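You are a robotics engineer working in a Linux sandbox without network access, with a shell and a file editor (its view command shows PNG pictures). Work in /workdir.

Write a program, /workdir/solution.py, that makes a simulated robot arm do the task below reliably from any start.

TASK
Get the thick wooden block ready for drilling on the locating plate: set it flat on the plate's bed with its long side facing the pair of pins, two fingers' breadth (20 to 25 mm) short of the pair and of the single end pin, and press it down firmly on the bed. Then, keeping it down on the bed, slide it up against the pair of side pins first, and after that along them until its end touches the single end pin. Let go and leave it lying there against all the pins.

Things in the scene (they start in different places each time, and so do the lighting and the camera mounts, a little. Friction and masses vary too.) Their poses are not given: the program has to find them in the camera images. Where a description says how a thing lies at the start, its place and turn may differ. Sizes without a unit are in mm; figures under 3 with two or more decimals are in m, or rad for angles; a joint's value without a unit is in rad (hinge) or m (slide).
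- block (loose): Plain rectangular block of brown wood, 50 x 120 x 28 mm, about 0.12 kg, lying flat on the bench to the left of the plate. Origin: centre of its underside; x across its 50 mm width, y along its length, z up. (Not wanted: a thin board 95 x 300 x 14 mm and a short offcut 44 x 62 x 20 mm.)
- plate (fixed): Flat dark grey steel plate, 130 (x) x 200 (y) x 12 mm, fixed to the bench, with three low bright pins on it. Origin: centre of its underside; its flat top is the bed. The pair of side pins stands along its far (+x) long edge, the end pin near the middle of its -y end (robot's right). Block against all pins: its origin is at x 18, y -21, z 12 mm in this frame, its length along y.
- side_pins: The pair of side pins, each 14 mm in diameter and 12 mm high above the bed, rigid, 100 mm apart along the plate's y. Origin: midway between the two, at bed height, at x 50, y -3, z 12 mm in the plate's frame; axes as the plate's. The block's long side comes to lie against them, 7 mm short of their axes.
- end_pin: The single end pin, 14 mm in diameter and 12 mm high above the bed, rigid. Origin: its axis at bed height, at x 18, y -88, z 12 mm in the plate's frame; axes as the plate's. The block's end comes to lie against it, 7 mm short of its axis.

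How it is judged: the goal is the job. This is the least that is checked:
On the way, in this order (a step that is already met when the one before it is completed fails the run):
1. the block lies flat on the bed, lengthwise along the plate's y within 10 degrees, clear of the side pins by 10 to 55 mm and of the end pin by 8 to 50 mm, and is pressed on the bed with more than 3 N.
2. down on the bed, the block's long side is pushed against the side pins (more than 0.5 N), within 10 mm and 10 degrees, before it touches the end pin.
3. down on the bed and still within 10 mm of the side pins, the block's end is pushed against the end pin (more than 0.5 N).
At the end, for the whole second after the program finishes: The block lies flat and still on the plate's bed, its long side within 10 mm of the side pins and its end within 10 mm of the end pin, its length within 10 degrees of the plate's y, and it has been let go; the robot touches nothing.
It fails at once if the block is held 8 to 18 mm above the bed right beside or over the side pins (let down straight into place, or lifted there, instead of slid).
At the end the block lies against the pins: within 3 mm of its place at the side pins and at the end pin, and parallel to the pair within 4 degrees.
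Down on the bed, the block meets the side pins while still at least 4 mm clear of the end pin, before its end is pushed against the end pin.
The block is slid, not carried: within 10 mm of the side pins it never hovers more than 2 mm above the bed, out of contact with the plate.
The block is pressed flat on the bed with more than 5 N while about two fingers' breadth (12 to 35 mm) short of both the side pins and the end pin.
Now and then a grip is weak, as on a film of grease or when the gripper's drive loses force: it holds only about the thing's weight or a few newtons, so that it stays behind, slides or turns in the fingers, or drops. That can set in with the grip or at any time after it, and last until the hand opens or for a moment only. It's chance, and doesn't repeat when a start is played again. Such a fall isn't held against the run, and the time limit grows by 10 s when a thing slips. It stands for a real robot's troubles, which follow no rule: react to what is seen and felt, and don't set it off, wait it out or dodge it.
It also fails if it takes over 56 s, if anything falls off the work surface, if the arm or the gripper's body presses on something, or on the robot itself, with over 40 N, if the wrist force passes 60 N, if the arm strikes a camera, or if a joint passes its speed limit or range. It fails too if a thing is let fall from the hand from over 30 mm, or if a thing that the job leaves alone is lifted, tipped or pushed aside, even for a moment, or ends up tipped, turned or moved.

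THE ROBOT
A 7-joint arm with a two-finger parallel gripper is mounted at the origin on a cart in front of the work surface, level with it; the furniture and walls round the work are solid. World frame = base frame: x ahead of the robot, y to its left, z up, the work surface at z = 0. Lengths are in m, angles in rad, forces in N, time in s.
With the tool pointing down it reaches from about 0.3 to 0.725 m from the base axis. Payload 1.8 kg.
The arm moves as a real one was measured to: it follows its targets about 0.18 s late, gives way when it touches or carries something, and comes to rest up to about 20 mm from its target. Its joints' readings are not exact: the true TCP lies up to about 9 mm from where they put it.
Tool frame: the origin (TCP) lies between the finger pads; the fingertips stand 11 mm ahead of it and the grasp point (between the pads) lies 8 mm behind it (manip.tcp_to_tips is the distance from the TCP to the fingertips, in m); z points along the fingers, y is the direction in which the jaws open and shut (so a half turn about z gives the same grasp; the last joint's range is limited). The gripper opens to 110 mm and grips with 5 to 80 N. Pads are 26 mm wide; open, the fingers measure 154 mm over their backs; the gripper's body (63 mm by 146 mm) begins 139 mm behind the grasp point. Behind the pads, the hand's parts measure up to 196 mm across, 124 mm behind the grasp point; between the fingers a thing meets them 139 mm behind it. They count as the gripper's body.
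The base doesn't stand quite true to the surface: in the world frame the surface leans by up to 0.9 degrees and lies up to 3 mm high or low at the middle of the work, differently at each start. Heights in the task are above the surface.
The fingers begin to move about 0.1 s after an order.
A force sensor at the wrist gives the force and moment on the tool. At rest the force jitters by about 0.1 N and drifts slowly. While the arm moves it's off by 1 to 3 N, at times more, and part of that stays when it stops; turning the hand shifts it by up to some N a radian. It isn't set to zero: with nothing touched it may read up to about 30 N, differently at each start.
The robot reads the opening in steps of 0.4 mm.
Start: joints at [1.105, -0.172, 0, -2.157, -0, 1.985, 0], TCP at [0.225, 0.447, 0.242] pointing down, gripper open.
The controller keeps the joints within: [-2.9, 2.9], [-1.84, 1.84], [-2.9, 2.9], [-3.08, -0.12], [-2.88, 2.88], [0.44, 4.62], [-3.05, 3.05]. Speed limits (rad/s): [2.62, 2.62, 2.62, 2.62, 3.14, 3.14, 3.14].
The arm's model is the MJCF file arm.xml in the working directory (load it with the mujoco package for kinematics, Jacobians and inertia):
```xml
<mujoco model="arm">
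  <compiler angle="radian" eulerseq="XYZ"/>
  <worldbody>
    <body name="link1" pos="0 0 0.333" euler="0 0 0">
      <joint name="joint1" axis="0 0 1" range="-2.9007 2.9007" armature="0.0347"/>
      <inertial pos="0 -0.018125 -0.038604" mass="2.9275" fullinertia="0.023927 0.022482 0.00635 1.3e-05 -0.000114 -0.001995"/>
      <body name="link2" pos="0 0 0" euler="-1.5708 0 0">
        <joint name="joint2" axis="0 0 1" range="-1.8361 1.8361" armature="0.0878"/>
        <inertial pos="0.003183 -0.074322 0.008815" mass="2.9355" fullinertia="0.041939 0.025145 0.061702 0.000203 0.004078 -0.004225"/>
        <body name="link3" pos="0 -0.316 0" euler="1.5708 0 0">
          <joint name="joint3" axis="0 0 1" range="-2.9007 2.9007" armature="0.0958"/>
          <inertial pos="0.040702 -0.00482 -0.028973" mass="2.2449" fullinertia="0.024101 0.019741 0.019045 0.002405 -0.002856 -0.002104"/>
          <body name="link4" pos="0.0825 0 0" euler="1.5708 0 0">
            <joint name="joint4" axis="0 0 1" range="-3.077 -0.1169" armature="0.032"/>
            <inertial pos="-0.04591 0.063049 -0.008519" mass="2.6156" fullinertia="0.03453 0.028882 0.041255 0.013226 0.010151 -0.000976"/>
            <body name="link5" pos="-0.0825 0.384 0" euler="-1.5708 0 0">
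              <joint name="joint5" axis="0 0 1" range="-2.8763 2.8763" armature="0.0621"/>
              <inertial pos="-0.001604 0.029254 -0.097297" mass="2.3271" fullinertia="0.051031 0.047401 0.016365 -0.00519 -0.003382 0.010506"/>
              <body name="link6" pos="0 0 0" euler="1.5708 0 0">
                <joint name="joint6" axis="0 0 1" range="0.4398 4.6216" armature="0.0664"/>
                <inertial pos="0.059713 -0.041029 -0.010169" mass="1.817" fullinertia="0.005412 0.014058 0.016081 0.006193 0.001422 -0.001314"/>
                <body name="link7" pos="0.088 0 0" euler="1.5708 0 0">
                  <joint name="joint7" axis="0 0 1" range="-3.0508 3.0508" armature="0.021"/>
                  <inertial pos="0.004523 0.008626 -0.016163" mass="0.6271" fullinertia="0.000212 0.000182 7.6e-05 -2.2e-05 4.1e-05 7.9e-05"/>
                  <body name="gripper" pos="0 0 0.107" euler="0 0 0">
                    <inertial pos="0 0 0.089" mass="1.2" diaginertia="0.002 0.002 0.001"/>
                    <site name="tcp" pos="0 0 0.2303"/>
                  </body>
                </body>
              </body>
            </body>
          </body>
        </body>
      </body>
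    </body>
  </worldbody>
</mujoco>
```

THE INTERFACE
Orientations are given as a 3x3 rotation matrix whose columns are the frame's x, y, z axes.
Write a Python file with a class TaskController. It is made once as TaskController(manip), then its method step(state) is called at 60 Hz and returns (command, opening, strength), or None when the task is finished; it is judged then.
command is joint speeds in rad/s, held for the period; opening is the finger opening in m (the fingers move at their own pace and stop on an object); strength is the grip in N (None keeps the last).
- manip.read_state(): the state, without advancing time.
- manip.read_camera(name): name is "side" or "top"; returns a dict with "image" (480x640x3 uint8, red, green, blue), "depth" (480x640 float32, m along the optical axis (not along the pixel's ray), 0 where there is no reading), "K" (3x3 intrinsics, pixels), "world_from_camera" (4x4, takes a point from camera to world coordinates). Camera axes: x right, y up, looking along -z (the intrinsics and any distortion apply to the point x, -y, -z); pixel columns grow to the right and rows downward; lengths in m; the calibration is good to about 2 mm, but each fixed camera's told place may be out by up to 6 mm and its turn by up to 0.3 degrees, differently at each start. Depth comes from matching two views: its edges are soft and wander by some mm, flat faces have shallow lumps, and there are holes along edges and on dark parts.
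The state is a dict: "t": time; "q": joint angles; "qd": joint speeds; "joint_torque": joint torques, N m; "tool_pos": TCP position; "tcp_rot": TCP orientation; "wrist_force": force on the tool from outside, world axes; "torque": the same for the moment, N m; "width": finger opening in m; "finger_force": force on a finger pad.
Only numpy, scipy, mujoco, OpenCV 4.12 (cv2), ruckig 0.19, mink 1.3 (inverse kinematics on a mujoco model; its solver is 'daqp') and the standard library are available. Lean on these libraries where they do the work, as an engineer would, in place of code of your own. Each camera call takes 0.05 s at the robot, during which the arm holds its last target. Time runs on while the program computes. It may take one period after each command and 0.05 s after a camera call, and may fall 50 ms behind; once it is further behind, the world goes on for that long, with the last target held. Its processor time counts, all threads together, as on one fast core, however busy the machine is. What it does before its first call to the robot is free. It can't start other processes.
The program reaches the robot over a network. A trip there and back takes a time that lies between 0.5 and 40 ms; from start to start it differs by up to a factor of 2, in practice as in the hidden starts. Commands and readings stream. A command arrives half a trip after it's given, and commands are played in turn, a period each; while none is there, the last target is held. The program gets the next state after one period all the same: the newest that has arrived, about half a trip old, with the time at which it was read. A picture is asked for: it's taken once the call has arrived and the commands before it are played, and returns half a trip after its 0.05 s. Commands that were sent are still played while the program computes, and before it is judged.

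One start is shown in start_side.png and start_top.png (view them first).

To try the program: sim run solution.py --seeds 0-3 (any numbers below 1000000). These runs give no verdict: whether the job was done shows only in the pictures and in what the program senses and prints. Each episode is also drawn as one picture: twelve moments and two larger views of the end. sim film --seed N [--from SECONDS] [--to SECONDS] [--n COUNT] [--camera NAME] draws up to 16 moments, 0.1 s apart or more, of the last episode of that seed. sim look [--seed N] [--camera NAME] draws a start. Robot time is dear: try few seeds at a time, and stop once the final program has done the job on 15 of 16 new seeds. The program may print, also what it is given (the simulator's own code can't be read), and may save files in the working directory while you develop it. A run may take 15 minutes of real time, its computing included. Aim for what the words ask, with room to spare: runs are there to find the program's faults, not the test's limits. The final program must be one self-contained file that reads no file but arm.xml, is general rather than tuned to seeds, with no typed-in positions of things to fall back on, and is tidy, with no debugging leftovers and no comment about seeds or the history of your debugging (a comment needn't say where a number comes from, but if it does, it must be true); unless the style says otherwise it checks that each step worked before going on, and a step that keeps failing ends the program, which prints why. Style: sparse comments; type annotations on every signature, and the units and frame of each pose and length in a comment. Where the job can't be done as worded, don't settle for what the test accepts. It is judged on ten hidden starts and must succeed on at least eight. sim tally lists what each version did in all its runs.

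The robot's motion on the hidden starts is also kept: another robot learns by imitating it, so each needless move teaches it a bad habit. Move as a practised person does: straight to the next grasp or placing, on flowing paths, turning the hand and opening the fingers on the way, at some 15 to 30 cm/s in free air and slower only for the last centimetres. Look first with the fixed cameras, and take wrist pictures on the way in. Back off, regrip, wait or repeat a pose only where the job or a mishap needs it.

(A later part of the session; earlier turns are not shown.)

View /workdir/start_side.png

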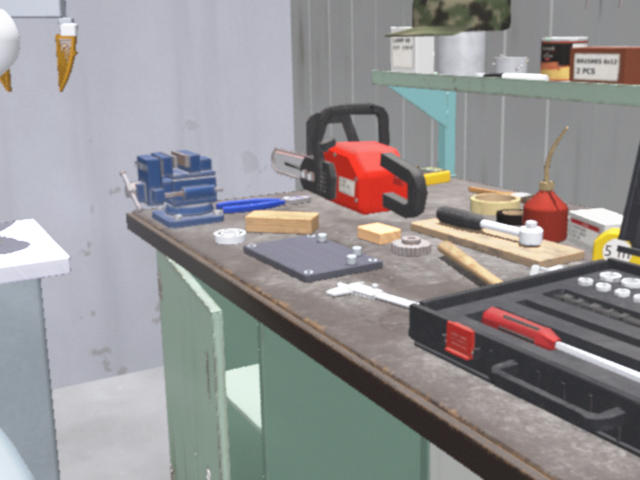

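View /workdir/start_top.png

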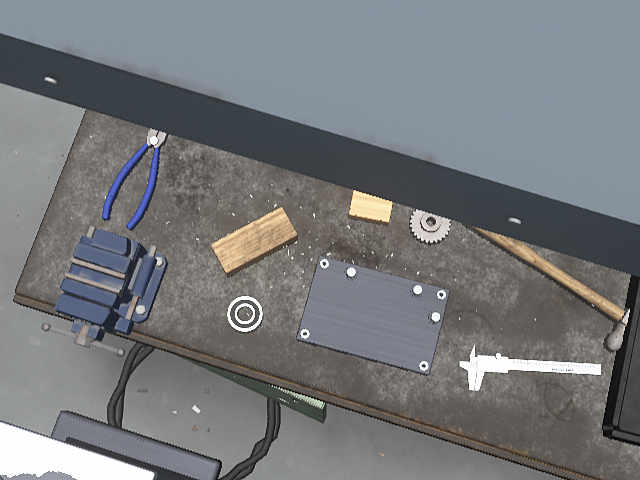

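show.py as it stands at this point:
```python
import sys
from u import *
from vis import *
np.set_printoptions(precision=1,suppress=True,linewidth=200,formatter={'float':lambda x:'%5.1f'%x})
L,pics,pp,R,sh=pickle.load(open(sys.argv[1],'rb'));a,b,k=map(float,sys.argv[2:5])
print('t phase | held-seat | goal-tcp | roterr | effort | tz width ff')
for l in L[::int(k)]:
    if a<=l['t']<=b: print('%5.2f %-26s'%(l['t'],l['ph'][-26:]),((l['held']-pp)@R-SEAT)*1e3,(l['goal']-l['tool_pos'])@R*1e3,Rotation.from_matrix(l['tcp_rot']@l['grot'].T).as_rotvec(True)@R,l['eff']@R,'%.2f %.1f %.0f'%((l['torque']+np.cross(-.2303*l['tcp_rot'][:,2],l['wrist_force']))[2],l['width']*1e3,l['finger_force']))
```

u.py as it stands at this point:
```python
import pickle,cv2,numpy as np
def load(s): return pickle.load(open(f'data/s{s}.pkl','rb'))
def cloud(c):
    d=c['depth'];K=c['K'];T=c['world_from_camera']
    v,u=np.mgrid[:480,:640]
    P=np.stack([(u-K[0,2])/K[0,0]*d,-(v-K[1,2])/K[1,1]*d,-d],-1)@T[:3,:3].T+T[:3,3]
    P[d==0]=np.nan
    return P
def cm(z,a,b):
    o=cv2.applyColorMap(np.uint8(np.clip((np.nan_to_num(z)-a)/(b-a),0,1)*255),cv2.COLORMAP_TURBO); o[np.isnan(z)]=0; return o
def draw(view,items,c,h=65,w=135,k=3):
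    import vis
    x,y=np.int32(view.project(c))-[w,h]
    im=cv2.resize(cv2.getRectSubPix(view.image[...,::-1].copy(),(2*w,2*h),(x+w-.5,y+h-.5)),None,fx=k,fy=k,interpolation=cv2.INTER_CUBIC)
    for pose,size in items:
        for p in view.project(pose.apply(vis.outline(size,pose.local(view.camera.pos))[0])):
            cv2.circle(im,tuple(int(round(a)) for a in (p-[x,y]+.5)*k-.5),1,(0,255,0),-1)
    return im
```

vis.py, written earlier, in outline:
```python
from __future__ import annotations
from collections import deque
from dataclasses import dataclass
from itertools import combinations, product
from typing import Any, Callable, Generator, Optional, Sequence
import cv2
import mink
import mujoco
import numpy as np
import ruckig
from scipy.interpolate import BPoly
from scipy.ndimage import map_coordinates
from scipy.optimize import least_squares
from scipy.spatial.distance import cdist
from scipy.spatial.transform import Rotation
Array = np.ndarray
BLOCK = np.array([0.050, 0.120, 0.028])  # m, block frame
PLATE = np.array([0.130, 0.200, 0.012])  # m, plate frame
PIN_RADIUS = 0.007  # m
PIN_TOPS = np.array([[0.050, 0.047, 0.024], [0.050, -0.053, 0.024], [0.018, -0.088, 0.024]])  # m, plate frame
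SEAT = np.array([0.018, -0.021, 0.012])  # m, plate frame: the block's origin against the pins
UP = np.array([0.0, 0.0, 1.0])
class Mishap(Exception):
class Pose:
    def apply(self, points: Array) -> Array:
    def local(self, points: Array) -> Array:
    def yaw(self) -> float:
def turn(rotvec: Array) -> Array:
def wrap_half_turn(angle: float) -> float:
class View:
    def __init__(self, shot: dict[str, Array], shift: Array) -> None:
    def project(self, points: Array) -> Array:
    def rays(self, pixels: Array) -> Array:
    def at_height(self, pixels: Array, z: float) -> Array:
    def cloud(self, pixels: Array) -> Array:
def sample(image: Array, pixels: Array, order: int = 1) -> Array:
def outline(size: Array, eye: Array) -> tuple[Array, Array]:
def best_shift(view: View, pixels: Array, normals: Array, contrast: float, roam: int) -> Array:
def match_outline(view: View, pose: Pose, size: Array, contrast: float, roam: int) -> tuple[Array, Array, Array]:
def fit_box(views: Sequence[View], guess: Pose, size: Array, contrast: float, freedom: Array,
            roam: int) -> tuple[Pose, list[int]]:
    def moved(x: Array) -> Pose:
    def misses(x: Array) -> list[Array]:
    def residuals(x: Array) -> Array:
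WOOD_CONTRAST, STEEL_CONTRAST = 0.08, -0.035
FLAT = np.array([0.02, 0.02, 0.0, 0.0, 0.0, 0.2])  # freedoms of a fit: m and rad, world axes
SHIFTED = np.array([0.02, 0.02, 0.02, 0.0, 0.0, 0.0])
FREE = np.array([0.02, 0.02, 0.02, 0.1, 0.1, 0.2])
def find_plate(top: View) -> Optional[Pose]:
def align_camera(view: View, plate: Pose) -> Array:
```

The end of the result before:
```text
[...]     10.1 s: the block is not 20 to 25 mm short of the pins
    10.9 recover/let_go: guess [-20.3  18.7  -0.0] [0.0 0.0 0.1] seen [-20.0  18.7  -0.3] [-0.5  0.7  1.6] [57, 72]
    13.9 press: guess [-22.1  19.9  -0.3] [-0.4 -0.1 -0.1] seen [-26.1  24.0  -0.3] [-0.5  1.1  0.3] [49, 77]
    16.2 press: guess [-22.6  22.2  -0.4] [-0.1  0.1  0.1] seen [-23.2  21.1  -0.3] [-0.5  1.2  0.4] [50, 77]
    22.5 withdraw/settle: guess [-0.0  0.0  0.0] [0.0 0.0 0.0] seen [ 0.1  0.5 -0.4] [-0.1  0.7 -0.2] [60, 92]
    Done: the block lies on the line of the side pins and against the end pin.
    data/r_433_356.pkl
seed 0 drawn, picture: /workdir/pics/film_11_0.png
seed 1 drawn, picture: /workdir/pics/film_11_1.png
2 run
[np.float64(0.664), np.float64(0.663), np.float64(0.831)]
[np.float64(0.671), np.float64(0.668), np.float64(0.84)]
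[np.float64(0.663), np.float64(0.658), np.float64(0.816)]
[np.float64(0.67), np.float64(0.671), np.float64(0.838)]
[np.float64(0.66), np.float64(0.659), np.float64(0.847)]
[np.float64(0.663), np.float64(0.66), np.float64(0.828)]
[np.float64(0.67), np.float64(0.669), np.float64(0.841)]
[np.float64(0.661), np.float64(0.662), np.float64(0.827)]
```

```bash
cd /workdir; python show.py data/r_421_292.pkl 3 17 7; python - <<'E'
from u import *
from vis import *
for s in (0,2):
    Q=cloud(load(s)['side'][0]).reshape(-1,3)
    for y in np.arange(-.3,.1,.04):
        q=Q[(Q[:,0]>.55)&(Q[:,1]<y+.04)&(Q[:,1]>y)]
        print(round(y,2),[float(np.percentile(np.r_[q[(q[:,2]>a)&(q[:,2]<b),0],2],2).round(3)) for a,b in((.06,.12),(.12,.15),(.15,.2))])
rows=[]
for f in('r_421_292','r_433_356'):
    L,pics,pp,R,sh=pickle.load(open(f'data/{f}.pkl','rb'));I=[i for i,p in enumerate(pics) if p[1]=='fit']
    for i in (I[0],I[-1]):
        b=Pose(*pics[i][2][3]);rows.append(np.hstack([draw(v,[(b,BLOCK)],b.pos,h=50,w=85,k=4) for v in(View(pics[i-2][2],0),View(pics[i-1][2],sh))]))
cv2.imwrite('m.png',np.vstack(rows))
E
```

View /workdir/m.png

```text
t phase | held-seat | goal-tcp | roterr | effort | tz width ff
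 3.03 grasp                      [143.5 162.5 122.5] [  8.8  -2.1 -53.8] [ -0.5  -0.2   1.2] [  0.7   0.8  -0.0] -0.15 84.2 0
 3.15 grasp                      [148.0 157.8  87.7] [  4.5   2.2 -37.7] [ -0.3  -0.1   0.5] [ -0.4  -0.7   1.1] -0.19 84.2 0
 3.27 grasp                      [149.3 156.7  57.6] [  3.3   3.2 -18.0] [ -0.2   0.2   0.2] [ -0.1   0.0  -0.1] -0.16 84.2 0
 3.38 grasp                      [149.0 156.2  37.5] [  3.6   3.7  -5.1] [ -0.1   0.4   0.0] [  0.4  -0.0   0.4] -0.16 84.2 0
 3.50 grasp                      [149.1 155.8  27.8] [  3.5   4.0  -2.4] [ -0.1   0.5  -0.1] [  0.3  -0.9  -0.4] -0.18 84.2 0
 3.62 grasp                      [149.8 155.7  24.0] [  2.9   4.1  -5.6] [ -0.1   0.4  -0.1] [  0.5  -0.5  -0.8] -0.15 84.2 0
 3.73 grasp                      [150.4 156.1  21.0] [  2.3   3.7  -8.5] [ -0.1   0.2  -0.2] [  0.3  -0.6  -1.5] -0.17 84.2 0
 3.85 grasp                      [150.5 156.8  16.3] [  2.1   3.0  -5.3] [ -0.1   0.1  -0.2] [ -0.0  -0.5  -1.7] -0.17 84.2 0
 3.97 grasp                      [150.5 158.0  11.0] [  2.2   1.8  -0.0] [ -0.1   0.2  -0.1] [  0.4  -0.9  -0.7] -0.17 84.2 0
 4.08 grasp                      [150.8 158.4   9.3] [  1.8   1.4   1.7] [ -0.1   0.1  -0.1] [  1.8  -0.2  -4.7] -0.15 84.2 2
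 4.20 grasp                      [150.9 158.5   9.5] [  1.7   1.3   1.5] [ -0.1   0.1  -0.1] [  1.6  -0.4  -3.7] -0.14 83.4 1
 4.32 grasp                      [151.7 159.5  10.3] [  1.0   0.3   0.7] [ -0.1   0.0  -0.1] [  0.3  -0.1  -1.4] -0.24 48.4 22
 4.43 carry                      [157.8 159.7 -12.0] [  0.5  -1.0   0.8] [ -0.1   0.0  -0.0] [  0.6  -0.8  -0.3] -0.18 48.0 40
 4.55 carry                      [158.0 160.0 -11.8] [  0.3  -1.2   4.5] [ -0.1  -0.0   0.0] [  0.3  -0.7  -0.0] -0.19 48.0 40
 4.67 carry                      [158.9 159.7 -10.1] [ -0.6  -1.1  15.5] [ -0.1  -0.2   0.1] [  0.4  -0.5   0.4] -0.15 48.0 40
 4.78 carry                      [160.3 159.6  -5.1] [ -4.6  -2.9  31.5] [ -0.1  -0.3   1.3] [  0.6  -0.2   0.6] -0.16 48.0 40
 4.90 carry                      [161.3 159.9   7.1] [-18.8 -13.0  37.9] [  0.1  -0.3   7.0] [ -0.4  -0.2   0.9] -0.14 48.0 40
 5.02 carry                      [159.5 156.4  27.2] [-36.7 -24.2  25.4] [  0.2  -0.4  12.9] [ -1.3  -0.8   0.1] -0.14 48.0 40
 5.13 carry                      [150.3 143.8  48.0] [-48.1 -27.4   7.4] [  0.0  -0.6  15.8] [ -0.0  -0.7   0.0] -0.12 48.0 40
 5.25 carry                      [131.3 126.1  60.0] [-50.1 -25.9  -4.2] [ -0.3  -0.7  16.7] [ -0.8   2.0  -1.6] -0.09 48.0 40
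 5.37 carry                      [107.2 108.4  62.7] [-47.1 -24.3  -7.8] [ -0.3  -0.5  16.9] [  0.4   1.6  -0.8] -0.18 48.0 40
 5.48 carry                      [ 82.8  92.7  60.3] [-43.9 -24.4  -7.6] [ -0.2  -0.4  17.0] [  1.6   2.4  -0.6] -0.12 48.0 40
 5.60 carry                      [ 59.8  78.0  56.6] [-42.1 -25.4  -7.5] [ -0.1  -0.3  17.0] [  1.8   2.5  -1.2] -0.18 48.0 40
 5.72 carry                      [ 37.7  63.4  53.0] [-40.2 -25.6  -9.5] [  0.0  -0.2  16.5] [  1.2   3.2  -1.3] -0.16 48.0 40
 5.83 carry                      [ 16.2  48.5  49.0] [-33.6 -21.4 -12.9] [  0.1  -0.2  13.7] [  2.0   4.5  -0.9] -0.19 48.0 40
 5.95 carry                      [ -3.0  34.9  43.7] [-20.0 -11.5 -14.7] [  0.1  -0.2   8.1] [  2.3   4.8  -1.3] -0.23 48.0 40
 6.07 carry                      [-17.9  26.2  37.5] [ -5.9  -3.0 -10.4] [  0.1  -0.1   3.1] [  3.9   4.7  -0.8] -0.16 48.0 40
 6.18 carry                      [-25.5  24.4  31.3] [  1.4  -1.1  -4.3] [  0.3   0.2   1.0] [  4.7   4.9  -0.2] -0.15 48.0 40
 6.30 carry                      [-26.2  25.3  28.1] [  2.1  -2.0  -1.2] [  0.5   0.2   0.4] [  4.0   4.3   0.2] -0.14 48.0 40
 6.54 set_down                   [-23.8  28.7  29.8] [  1.4  -2.5  -1.7] [  0.5   0.1   0.5] [ -0.3  -0.2  -0.2] -0.16 48.0 40
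 6.66 set_down                   [-23.5  28.7  29.9] [  1.2  -4.5  -5.9] [  0.5   0.1   0.5] [ -0.5  -0.3  -0.3] -0.17 48.0 40
 6.78 set_down                   [-22.9  28.2  29.5] [  0.7  -5.4 -10.6] [  0.3   0.0   0.5] [ -0.4  -0.3  -0.6] -0.15 48.0 40
 6.89 set_down                   [-21.9  27.8  26.9] [ -0.3  -5.4 -13.2] [  0.2  -0.1   0.5] [ -0.5  -0.2  -1.1] -0.17 48.0 40
 7.01 set_down                   [-21.3  27.6  21.7] [ -0.8  -5.3 -13.3] [  0.2  -0.1   0.5] [ -0.5  -0.2  -0.8] -0.16 48.0 40
 7.12 set_down                   [-21.3  27.1  15.2] [ -0.8  -4.8 -12.0] [  0.2  -0.0   0.5] [ -0.3  -0.5  -0.7] -0.15 48.0 40
 7.24 set_down                   [-21.5  26.6   8.7] [ -0.7  -4.3  -8.6] [  0.2  -0.0   0.4] [ -0.5  -0.5  -0.3] -0.17 48.0 40
 7.36 press/push                 [-21.8  26.4   3.0] [ -0.4  -4.1  -3.1] [  0.2   0.0   0.4] [ -0.8  -0.1  -0.1] -0.18 48.0 40
 7.47 press/push                 [-21.9  26.2   0.0] [ -0.3  -3.9  -0.0] [  0.3   0.0   0.4] [  0.4  -1.1  -3.2] -0.15 48.0 40
 7.59 press/push                 [-21.3  25.2  -0.1] [ -0.8  -3.0   0.1] [  0.1  -0.1   0.3] [ -0.3  -1.3  -3.4] -0.18 48.0 40
 7.71 press/push                 [-20.8  24.2  -0.1] [ -1.3  -2.0   0.1] [ -0.1  -0.2   0.3] [  0.3  -1.9  -6.0] -0.19 48.0 40
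 7.83 press/push                 [-20.2  23.1  -0.2] [ -1.8  -1.0   0.2] [ -0.4  -0.3   0.3] [  0.4  -2.5  -8.6] -0.21 48.0 40
 7.94 press/push                 [-19.8  22.1  -0.2] [ -2.3  -0.1   0.2] [ -0.5  -0.4   0.2] [  0.6  -3.0 -11.1] -0.22 48.0 40
 8.06 press/push                 [-19.6  21.6  -0.2] [ -2.5   0.4   0.2] [ -0.6  -0.4   0.2] [  0.6  -3.0 -11.6] -0.22 48.0 40
 8.18 press                      [-19.4  20.5  -0.2] [ -2.7   1.5   0.2] [ -0.6  -0.5   0.1] [  0.3  -3.1 -11.4] -0.19 48.0 40
 8.42 press                      [-18.3  19.2  -0.5] [ -3.4   4.2   0.2] [ -0.6  -0.5  -0.1] [  0.4  -2.9 -12.1] -0.22 48.0 40
 8.53 press                      [-18.2  19.0  -0.4] [ -3.8   3.3   0.2] [ -0.6  -0.5  -0.1] [  0.7  -2.8 -11.9] -0.25 48.0 40
 8.65 press                      [-18.1  19.1  -0.4] [ -3.9   2.9   0.2] [ -0.5  -0.6  -0.0] [  0.8  -1.2 -10.2] -0.25 48.0 40
 8.77 press                      [-18.2  19.3  -0.4] [ -3.8   2.8   0.1] [ -0.3  -0.6   0.0] [ -0.5   0.4  -6.0] -0.18 48.0 40
 8.88 press                      [-18.3  19.7  -0.4] [ -3.7   2.4   0.1] [ -0.1  -0.5   0.1] [ -0.8   0.6  -4.6] -0.13 48.0 40
 9.00 press                      [-18.7  20.0  -0.4] [ -3.3   2.2   0.1] [ -0.0  -0.5   0.2] [ -1.0   0.5  -4.1] -0.12 48.0 40
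 9.12 press                      [-19.4  20.4  -0.4] [ -2.7   1.8   0.1] [  0.0  -0.3   0.1] [ -1.0   0.5  -3.6] -0.14 48.0 40
 9.23 press                      [-20.1  20.9  -0.4] [ -2.0   1.3   0.2] [  0.1  -0.2   0.1] [ -1.0   0.6  -3.2] -0.16 48.0 40
 9.35 press                      [-20.5  21.4  -0.4] [ -1.7   0.8   0.1] [  0.1  -0.1   0.2] [ -1.0   0.6  -3.2] -0.18 48.0 40
 9.47 press                      [-20.7  22.1  -0.3] [ -1.5   0.2   0.1] [  0.1   0.0   0.2] [ -0.8   0.7  -3.3] -0.18 48.0 40
 9.58 press                      [-20.9  22.6  -0.3] [ -1.3  -0.4   0.0] [  0.1   0.1   0.2] [ -0.8   0.7  -3.2] -0.18 48.0 40
 9.70 press/push                 [-21.0  22.9  -0.3] [ -1.3  -0.6   0.0] [  0.1   0.1   0.2] [ -0.6   0.7  -3.4] -0.15 48.0 40
 9.82 press/push                 [-21.0  22.9  -0.4] [ -1.2  -0.7   0.1] [  0.1   0.1   0.1] [ -0.7   0.4  -4.5] -0.13 48.0 40
 9.93 press/push                 [-21.1  22.9  -0.4] [ -1.1  -0.7   0.2] [  0.1   0.1  -0.0] [ -0.8  -0.1  -6.3] -0.11 48.0 40
10.05 press/push                 [-21.2  22.8  -0.6] [ -1.1  -0.6   0.3] [  0.0   0.1  -0.1] [  0.3  -2.0 -10.7] -0.14 48.0 40
10.17 press/push                 [-21.0  22.5  -0.7] [ -1.2  -0.3   0.4] [ -0.1  -0.0  -0.2] [  0.7  -2.9 -13.3] -0.17 48.0 40
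10.28 press                      [-21.0  22.3  -0.7] [ -1.2  -0.2   0.4] [ -0.2  -0.1  -0.2] [  0.6  -3.1 -13.8] -0.20 48.0 40
10.40 slide_to_side_pins/slide   [-20.4  21.1  -0.6] [ -1.2  -0.0   0.4] [ -0.2  -0.1  -0.2] [ -0.7  -2.9 -11.6] -0.16 48.0 40
10.64 slide_to_side_pins/slide   [-20.7  20.6  -0.6] [  0.9   0.9   0.4] [ -0.2  -0.1  -0.3] [ -1.6  -1.9  -9.3] -0.14 48.0 40
10.76 slide_to_side_pins/slide   [-20.7  20.6  -0.6] [  4.8   0.9   0.4] [ -0.2  -0.1  -0.3] [ -1.5  -1.6  -9.0] -0.19 48.0 40
10.88 slide_to_side_pins/slide   [-20.5  20.6  -0.5] [  8.7   0.9   0.2] [ -0.2  -0.1  -0.2] [ -0.2  -0.2  -6.4] -0.19 48.0 40
10.99 slide_to_side_pins/slide   [-20.1  20.6  -0.4] [ 12.3   0.8   0.2] [ -0.1   0.1  -0.2] [  1.0  -0.2  -6.4] -0.19 48.0 40
11.11 slide_to_side_pins/slide   [-18.0  20.7  -0.3] [ 14.2   0.8   0.1] [ -0.1   0.3  -0.2] [  1.4   0.2  -5.9] -0.19 48.0 40
11.22 slide_to_side_pins/slide   [-13.7  21.1  -0.2] [ 13.2   0.4   0.0] [ -0.1   0.3  -0.0] [  1.6  -0.2  -5.9] -0.20 48.0 40
11.34 slide_to_side_pins/slide   [ -8.5  21.6  -0.2] [  8.4  -0.1  -0.0] [ -0.1   0.4   0.2] [  1.5   0.2  -6.3] -0.19 48.0 40
11.46 slide_to_side_pins/slide   [ -4.5  21.8  -0.2] [  4.4  -0.3  -0.0] [ -0.1   0.3   0.3] [  0.8   0.3  -6.2] -0.22 48.0 40
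11.57 slide_to_side_pins/slide   [ -2.7  21.7  -0.2] [  2.6  -0.2  -0.0] [ -0.0   0.3   0.3] [  1.2  -0.3  -6.8] -0.20 48.0 40
11.69 slide_to_side_pins/slide   [ -2.3  21.7  -0.2] [  2.2  -0.1  -0.0] [ -0.0   0.3   0.3] [  1.3  -0.2  -6.7] -0.18 48.0 40
11.81 de_to_side_pins/slide/push [ -2.3  21.7  -0.2] [  2.2  -0.2  -0.1] [ -0.0   0.2   0.2] [  0.6   0.4  -5.1] -0.18 48.0 40
11.93 de_to_side_pins/slide/push [ -1.8  21.8  -0.2] [  1.7  -0.2  -0.1] [  0.0   0.2   0.1] [  1.2  -0.0  -5.9] -0.19 48.0 40
12.04 de_to_side_pins/slide/push [  0.1  21.7  -0.2] [ -0.2  -0.2  -0.0] [  0.0   0.1   0.1] [  1.4   0.0  -5.8] -0.20 48.0 40
12.16 de_to_side_pins/slide/push [  0.3  21.7  -0.1] [ -0.5  -0.2  -0.2] [  0.1   0.4   0.1] [  3.2  -0.4  -7.5] -0.14 48.0 40
12.28 de_to_side_pins/slide/push [  0.3  21.7   0.1] [ -0.6  -0.1  -0.3] [  0.1   0.7   0.1] [  3.9  -0.6  -7.2] -0.09 48.0 40
12.39 de_to_side_pins/slide/push [  0.3  21.7   0.1] [ -0.6  -0.1  -0.4] [  0.1   0.8   0.1] [  4.4  -0.6  -7.1] -0.06 48.0 40
12.51 de_to_side_pins/slide/push [  0.3  21.7   0.1] [ -0.6  -0.1  -0.4] [  0.1   0.8   0.1] [  4.8  -0.4  -7.3] -0.02 48.0 40
12.62 de_to_side_pins/slide/push [  0.4  21.8   0.1] [ -0.7  -0.2  -0.4] [  0.1   0.8   0.1] [  4.9   0.1  -7.2] -0.01 48.0 40
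12.74 de_to_side_pins/slide/push [  0.4  21.8   0.1] [ -0.6  -0.2  -0.4] [  0.1   0.8   0.0] [  5.0   0.2  -7.4] -0.02 48.0 40
12.86 de_to_side_pins/slide/push [  0.3  21.8   0.1] [ -0.6  -0.2  -0.4] [  0.1   0.8  -0.0] [  5.1   0.0  -7.5] 0.01 48.0 40
12.97 de_to_side_pins/slide/push [  0.3  21.8   0.1] [ -0.6  -0.2  -0.4] [  0.2   0.8  -0.1] [  5.2   0.0  -7.2] 0.00 48.0 40
13.09 slide_to_end_pin/slide     [  0.3  21.8   0.1] [ -0.6  -0.6  -0.4] [  0.2   0.7  -0.2] [  5.4  -0.2  -6.8] 0.03 48.0 40
13.21 slide_to_end_pin/slide     [  0.3  21.8   0.1] [ -0.5  -3.9  -0.4] [  0.2   0.7  -0.2] [  5.2  -0.9  -6.9] 0.03 48.0 40
13.32 slide_to_end_pin/slide     [  0.3  21.6   0.0] [ -0.4  -7.8  -0.3] [  0.3   0.4  -0.2] [  4.4  -2.8  -6.5] -0.04 48.0 40
13.44 slide_to_end_pin/slide     [  0.2  19.6   0.1] [ -0.3  -9.8  -0.3] [  0.4   0.1  -0.3] [  2.3  -2.1  -2.3] -0.07 48.0 40
13.56 slide_to_end_pin/slide     [  0.1  15.6  -0.1] [ -0.0  -9.9  -0.1] [  0.4  -0.3  -0.3] [  2.0  -2.4  -4.5] -0.10 48.0 40
13.68 slide_to_end_pin/slide     [  0.1  11.8  -0.1] [  0.0 -10.1  -0.1] [  0.4  -0.4  -0.3] [  2.1  -2.1  -5.5] -0.09 48.0 40
13.79 slide_to_end_pin/slide     [  0.3   8.4  -0.1] [ -0.1  -8.3  -0.1] [  0.3  -0.4  -0.2] [  2.7  -2.3  -6.4] -0.06 48.0 40
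13.91 slide_to_end_pin/slide     [  1.5   4.2  -0.0] [ -1.4  -4.2  -0.2] [  0.2  -0.5  -0.4] [  2.0  -1.6  -5.3] -0.43 48.0 40
14.03 slide_to_end_pin/slide     [  1.6   2.4  -0.1] [ -1.5  -2.3  -0.1] [  0.2  -0.5  -0.5] [  4.2  -2.8  -8.0] -0.39 48.0 40
14.14 slide_to_end_pin/slide     [  1.6   2.3  -0.1] [ -1.4  -2.3  -0.1] [  0.2  -0.5  -0.5] [  3.1  -2.5  -5.5] -0.37 48.0 40
14.26 lide_to_end_pin/slide/push [  1.6   2.3  -0.1] [ -1.4  -2.2  -0.1] [  0.2  -0.5  -0.5] [  3.1  -2.6  -5.7] -0.38 48.0 40
14.38 lide_to_end_pin/slide/push [  1.6   2.3  -0.1] [ -1.4  -2.2  -0.1] [  0.2  -0.5  -0.5] [  2.9  -2.5  -5.0] -0.34 48.0 40
14.49 lide_to_end_pin/slide/push [  1.5   1.7  -0.1] [ -1.4  -1.6  -0.1] [  0.2  -0.3  -0.5] [  3.2  -3.0  -6.1] -0.37 48.0 40
14.61 lide_to_end_pin/slide/push [  1.4  -0.0  -0.2] [ -1.3   0.1  -0.1] [  0.2  -0.2  -0.4] [  3.8  -5.2  -7.7] -0.40 48.0 40
14.72 lide_to_end_pin/slide/push [  1.4  -0.0  -0.1] [ -1.3   0.1  -0.1] [  0.2  -0.1  -0.4] [  3.6  -6.3  -7.2] -0.48 48.0 40
14.84 lide_to_end_pin/slide/push [  1.4   0.0  -0.1] [ -1.3   0.1  -0.1] [  0.2  -0.1  -0.4] [  3.6  -6.4  -7.0] -0.51 48.0 40
14.96 lide_to_end_pin/slide/push [  1.3   0.0  -0.1] [ -1.3   0.1  -0.1] [  0.2  -0.1  -0.3] [  3.7  -6.5  -7.3] -0.55 48.0 40
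15.07 lide_to_end_pin/slide/push [  1.3  -0.0  -0.1] [ -1.3   0.1  -0.1] [  0.2  -0.1  -0.3] [  3.9  -7.0  -7.7] -0.56 48.0 40
15.19 let_go/relax               [  1.3  -0.0  -0.1] [ -1.2   0.1  -0.1] [  0.2  -0.1  -0.2] [  3.8  -7.3  -7.5] -0.58 48.0 40
15.31 let_go/relax               [  1.2  -0.0  -0.1] [ -1.2   0.1  -0.1] [  0.2  -0.1  -0.2] [  3.6  -6.9  -7.3] -0.55 48.0 40
15.43 let_go/relax               [  1.2   0.0  -0.1] [ -1.2   0.0  -0.1] [  0.2  -0.0  -0.2] [  3.2  -5.5  -7.0] -0.50 48.0 40
15.54 let_go/relax               [  1.1   0.1  -0.2] [ -1.1  -0.0  -0.0] [  0.2  -0.0  -0.2] [  2.9  -4.3  -7.2] -0.47 48.0 40
15.66 let_go                     [  1.1   0.1  -0.2] [  0.0  -0.0   0.0] [  0.0   0.0  -0.0] [  2.5  -4.0  -7.0] -0.46 48.0 40
15.78 let_go                     [  1.2   0.2  -0.2] [ -0.0  -0.0  -0.0] [ -0.0  -0.0   0.0] [  1.6  -3.2  -5.3] -0.17 50.8 0
15.89 withdraw/move              [  1.1   0.2  -0.2] [ -0.0  -0.1   0.1] [  0.0   0.0   0.0] [ -0.1  -0.4  -1.9] -0.17 79.4 0
16.01 withdraw/move              [  1.2   0.2  -0.2] [ -0.0   0.6   3.0] [  0.0   0.0   0.0] [  0.0  -0.4  -2.0] -0.16 83.8 0
16.12 withdraw/move              [  1.2   0.1  -0.1] [ -0.1   2.9  13.9] [ -0.0  -0.0   0.0] [ -0.1  -0.4  -1.8] -0.16 83.8 0
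16.24 withdraw/move              [  2.4   0.1   2.2] [ -1.2   6.9  30.8] [ -0.1  -0.2   0.0] [ -0.5   0.2  -0.4] -0.17 84.2 0
16.36 withdraw/move              [  3.3   2.6  10.9] [ -2.0   9.1  44.4] [  0.0  -0.2   0.0] [ -0.7   0.6   0.1] -0.18 84.2 0
16.48 withdraw/move              [  3.4   6.9  28.8] [ -2.2   8.8  45.6] [  0.1  -0.1  -0.0] [  0.4   0.6  -0.4] -0.15 84.2 0
16.59 withdraw/move              [  3.8  11.2  53.0] [ -2.6   6.7  32.1] [ -0.0  -0.0  -0.0] [  0.2  -0.1  -0.8] -0.15 84.2 0
16.71 withdraw/move              [  4.3  14.5  75.9] [ -3.1   3.9  12.0] [ -0.3  -0.3   0.0] [ -0.1  -1.0  -2.7] -0.15 84.2 0
16.82 withdraw/settle            [  4.0  16.3  89.8] [ -2.7   2.0  -1.9] [ -0.6  -0.5   0.1] [ -0.4  -0.8  -3.0] -0.19 84.2 0
-0.3 [0.707, 1.105, 1.121]
-0.26 [0.71, 1.11, 1.116]
-0.22 [0.68, 1.127, 1.102]
-0.18 [0.672, 0.76, 1.036]
-0.14 [0.672, 0.697, 1.079]
-0.1 [0.665, 0.708, 0.693]
-0.06 [0.663, 0.661, 0.665]
-0.02 [0.669, 0.669, 0.676]
0.02 [0.673, 0.687, 0.693]
0.06 [0.687, 0.796, 0.745]
-0.3 [0.706, 1.106, 1.087]
-0.26 [0.713, 1.111, 1.111]
-0.22 [0.678, 0.719, 1.114]
-0.18 [0.673, 0.689, 1.117]
-0.14 [0.676, 0.685, 1.114]
-0.1 [0.669, 0.674, 0.695]
-0.06 [0.661, 0.657, 0.662]
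-0.02 [0.666, 0.663, 0.672]
0.02 [0.67, 0.683, 0.692]
0.06 [0.683, 0.788, 0.766]
```

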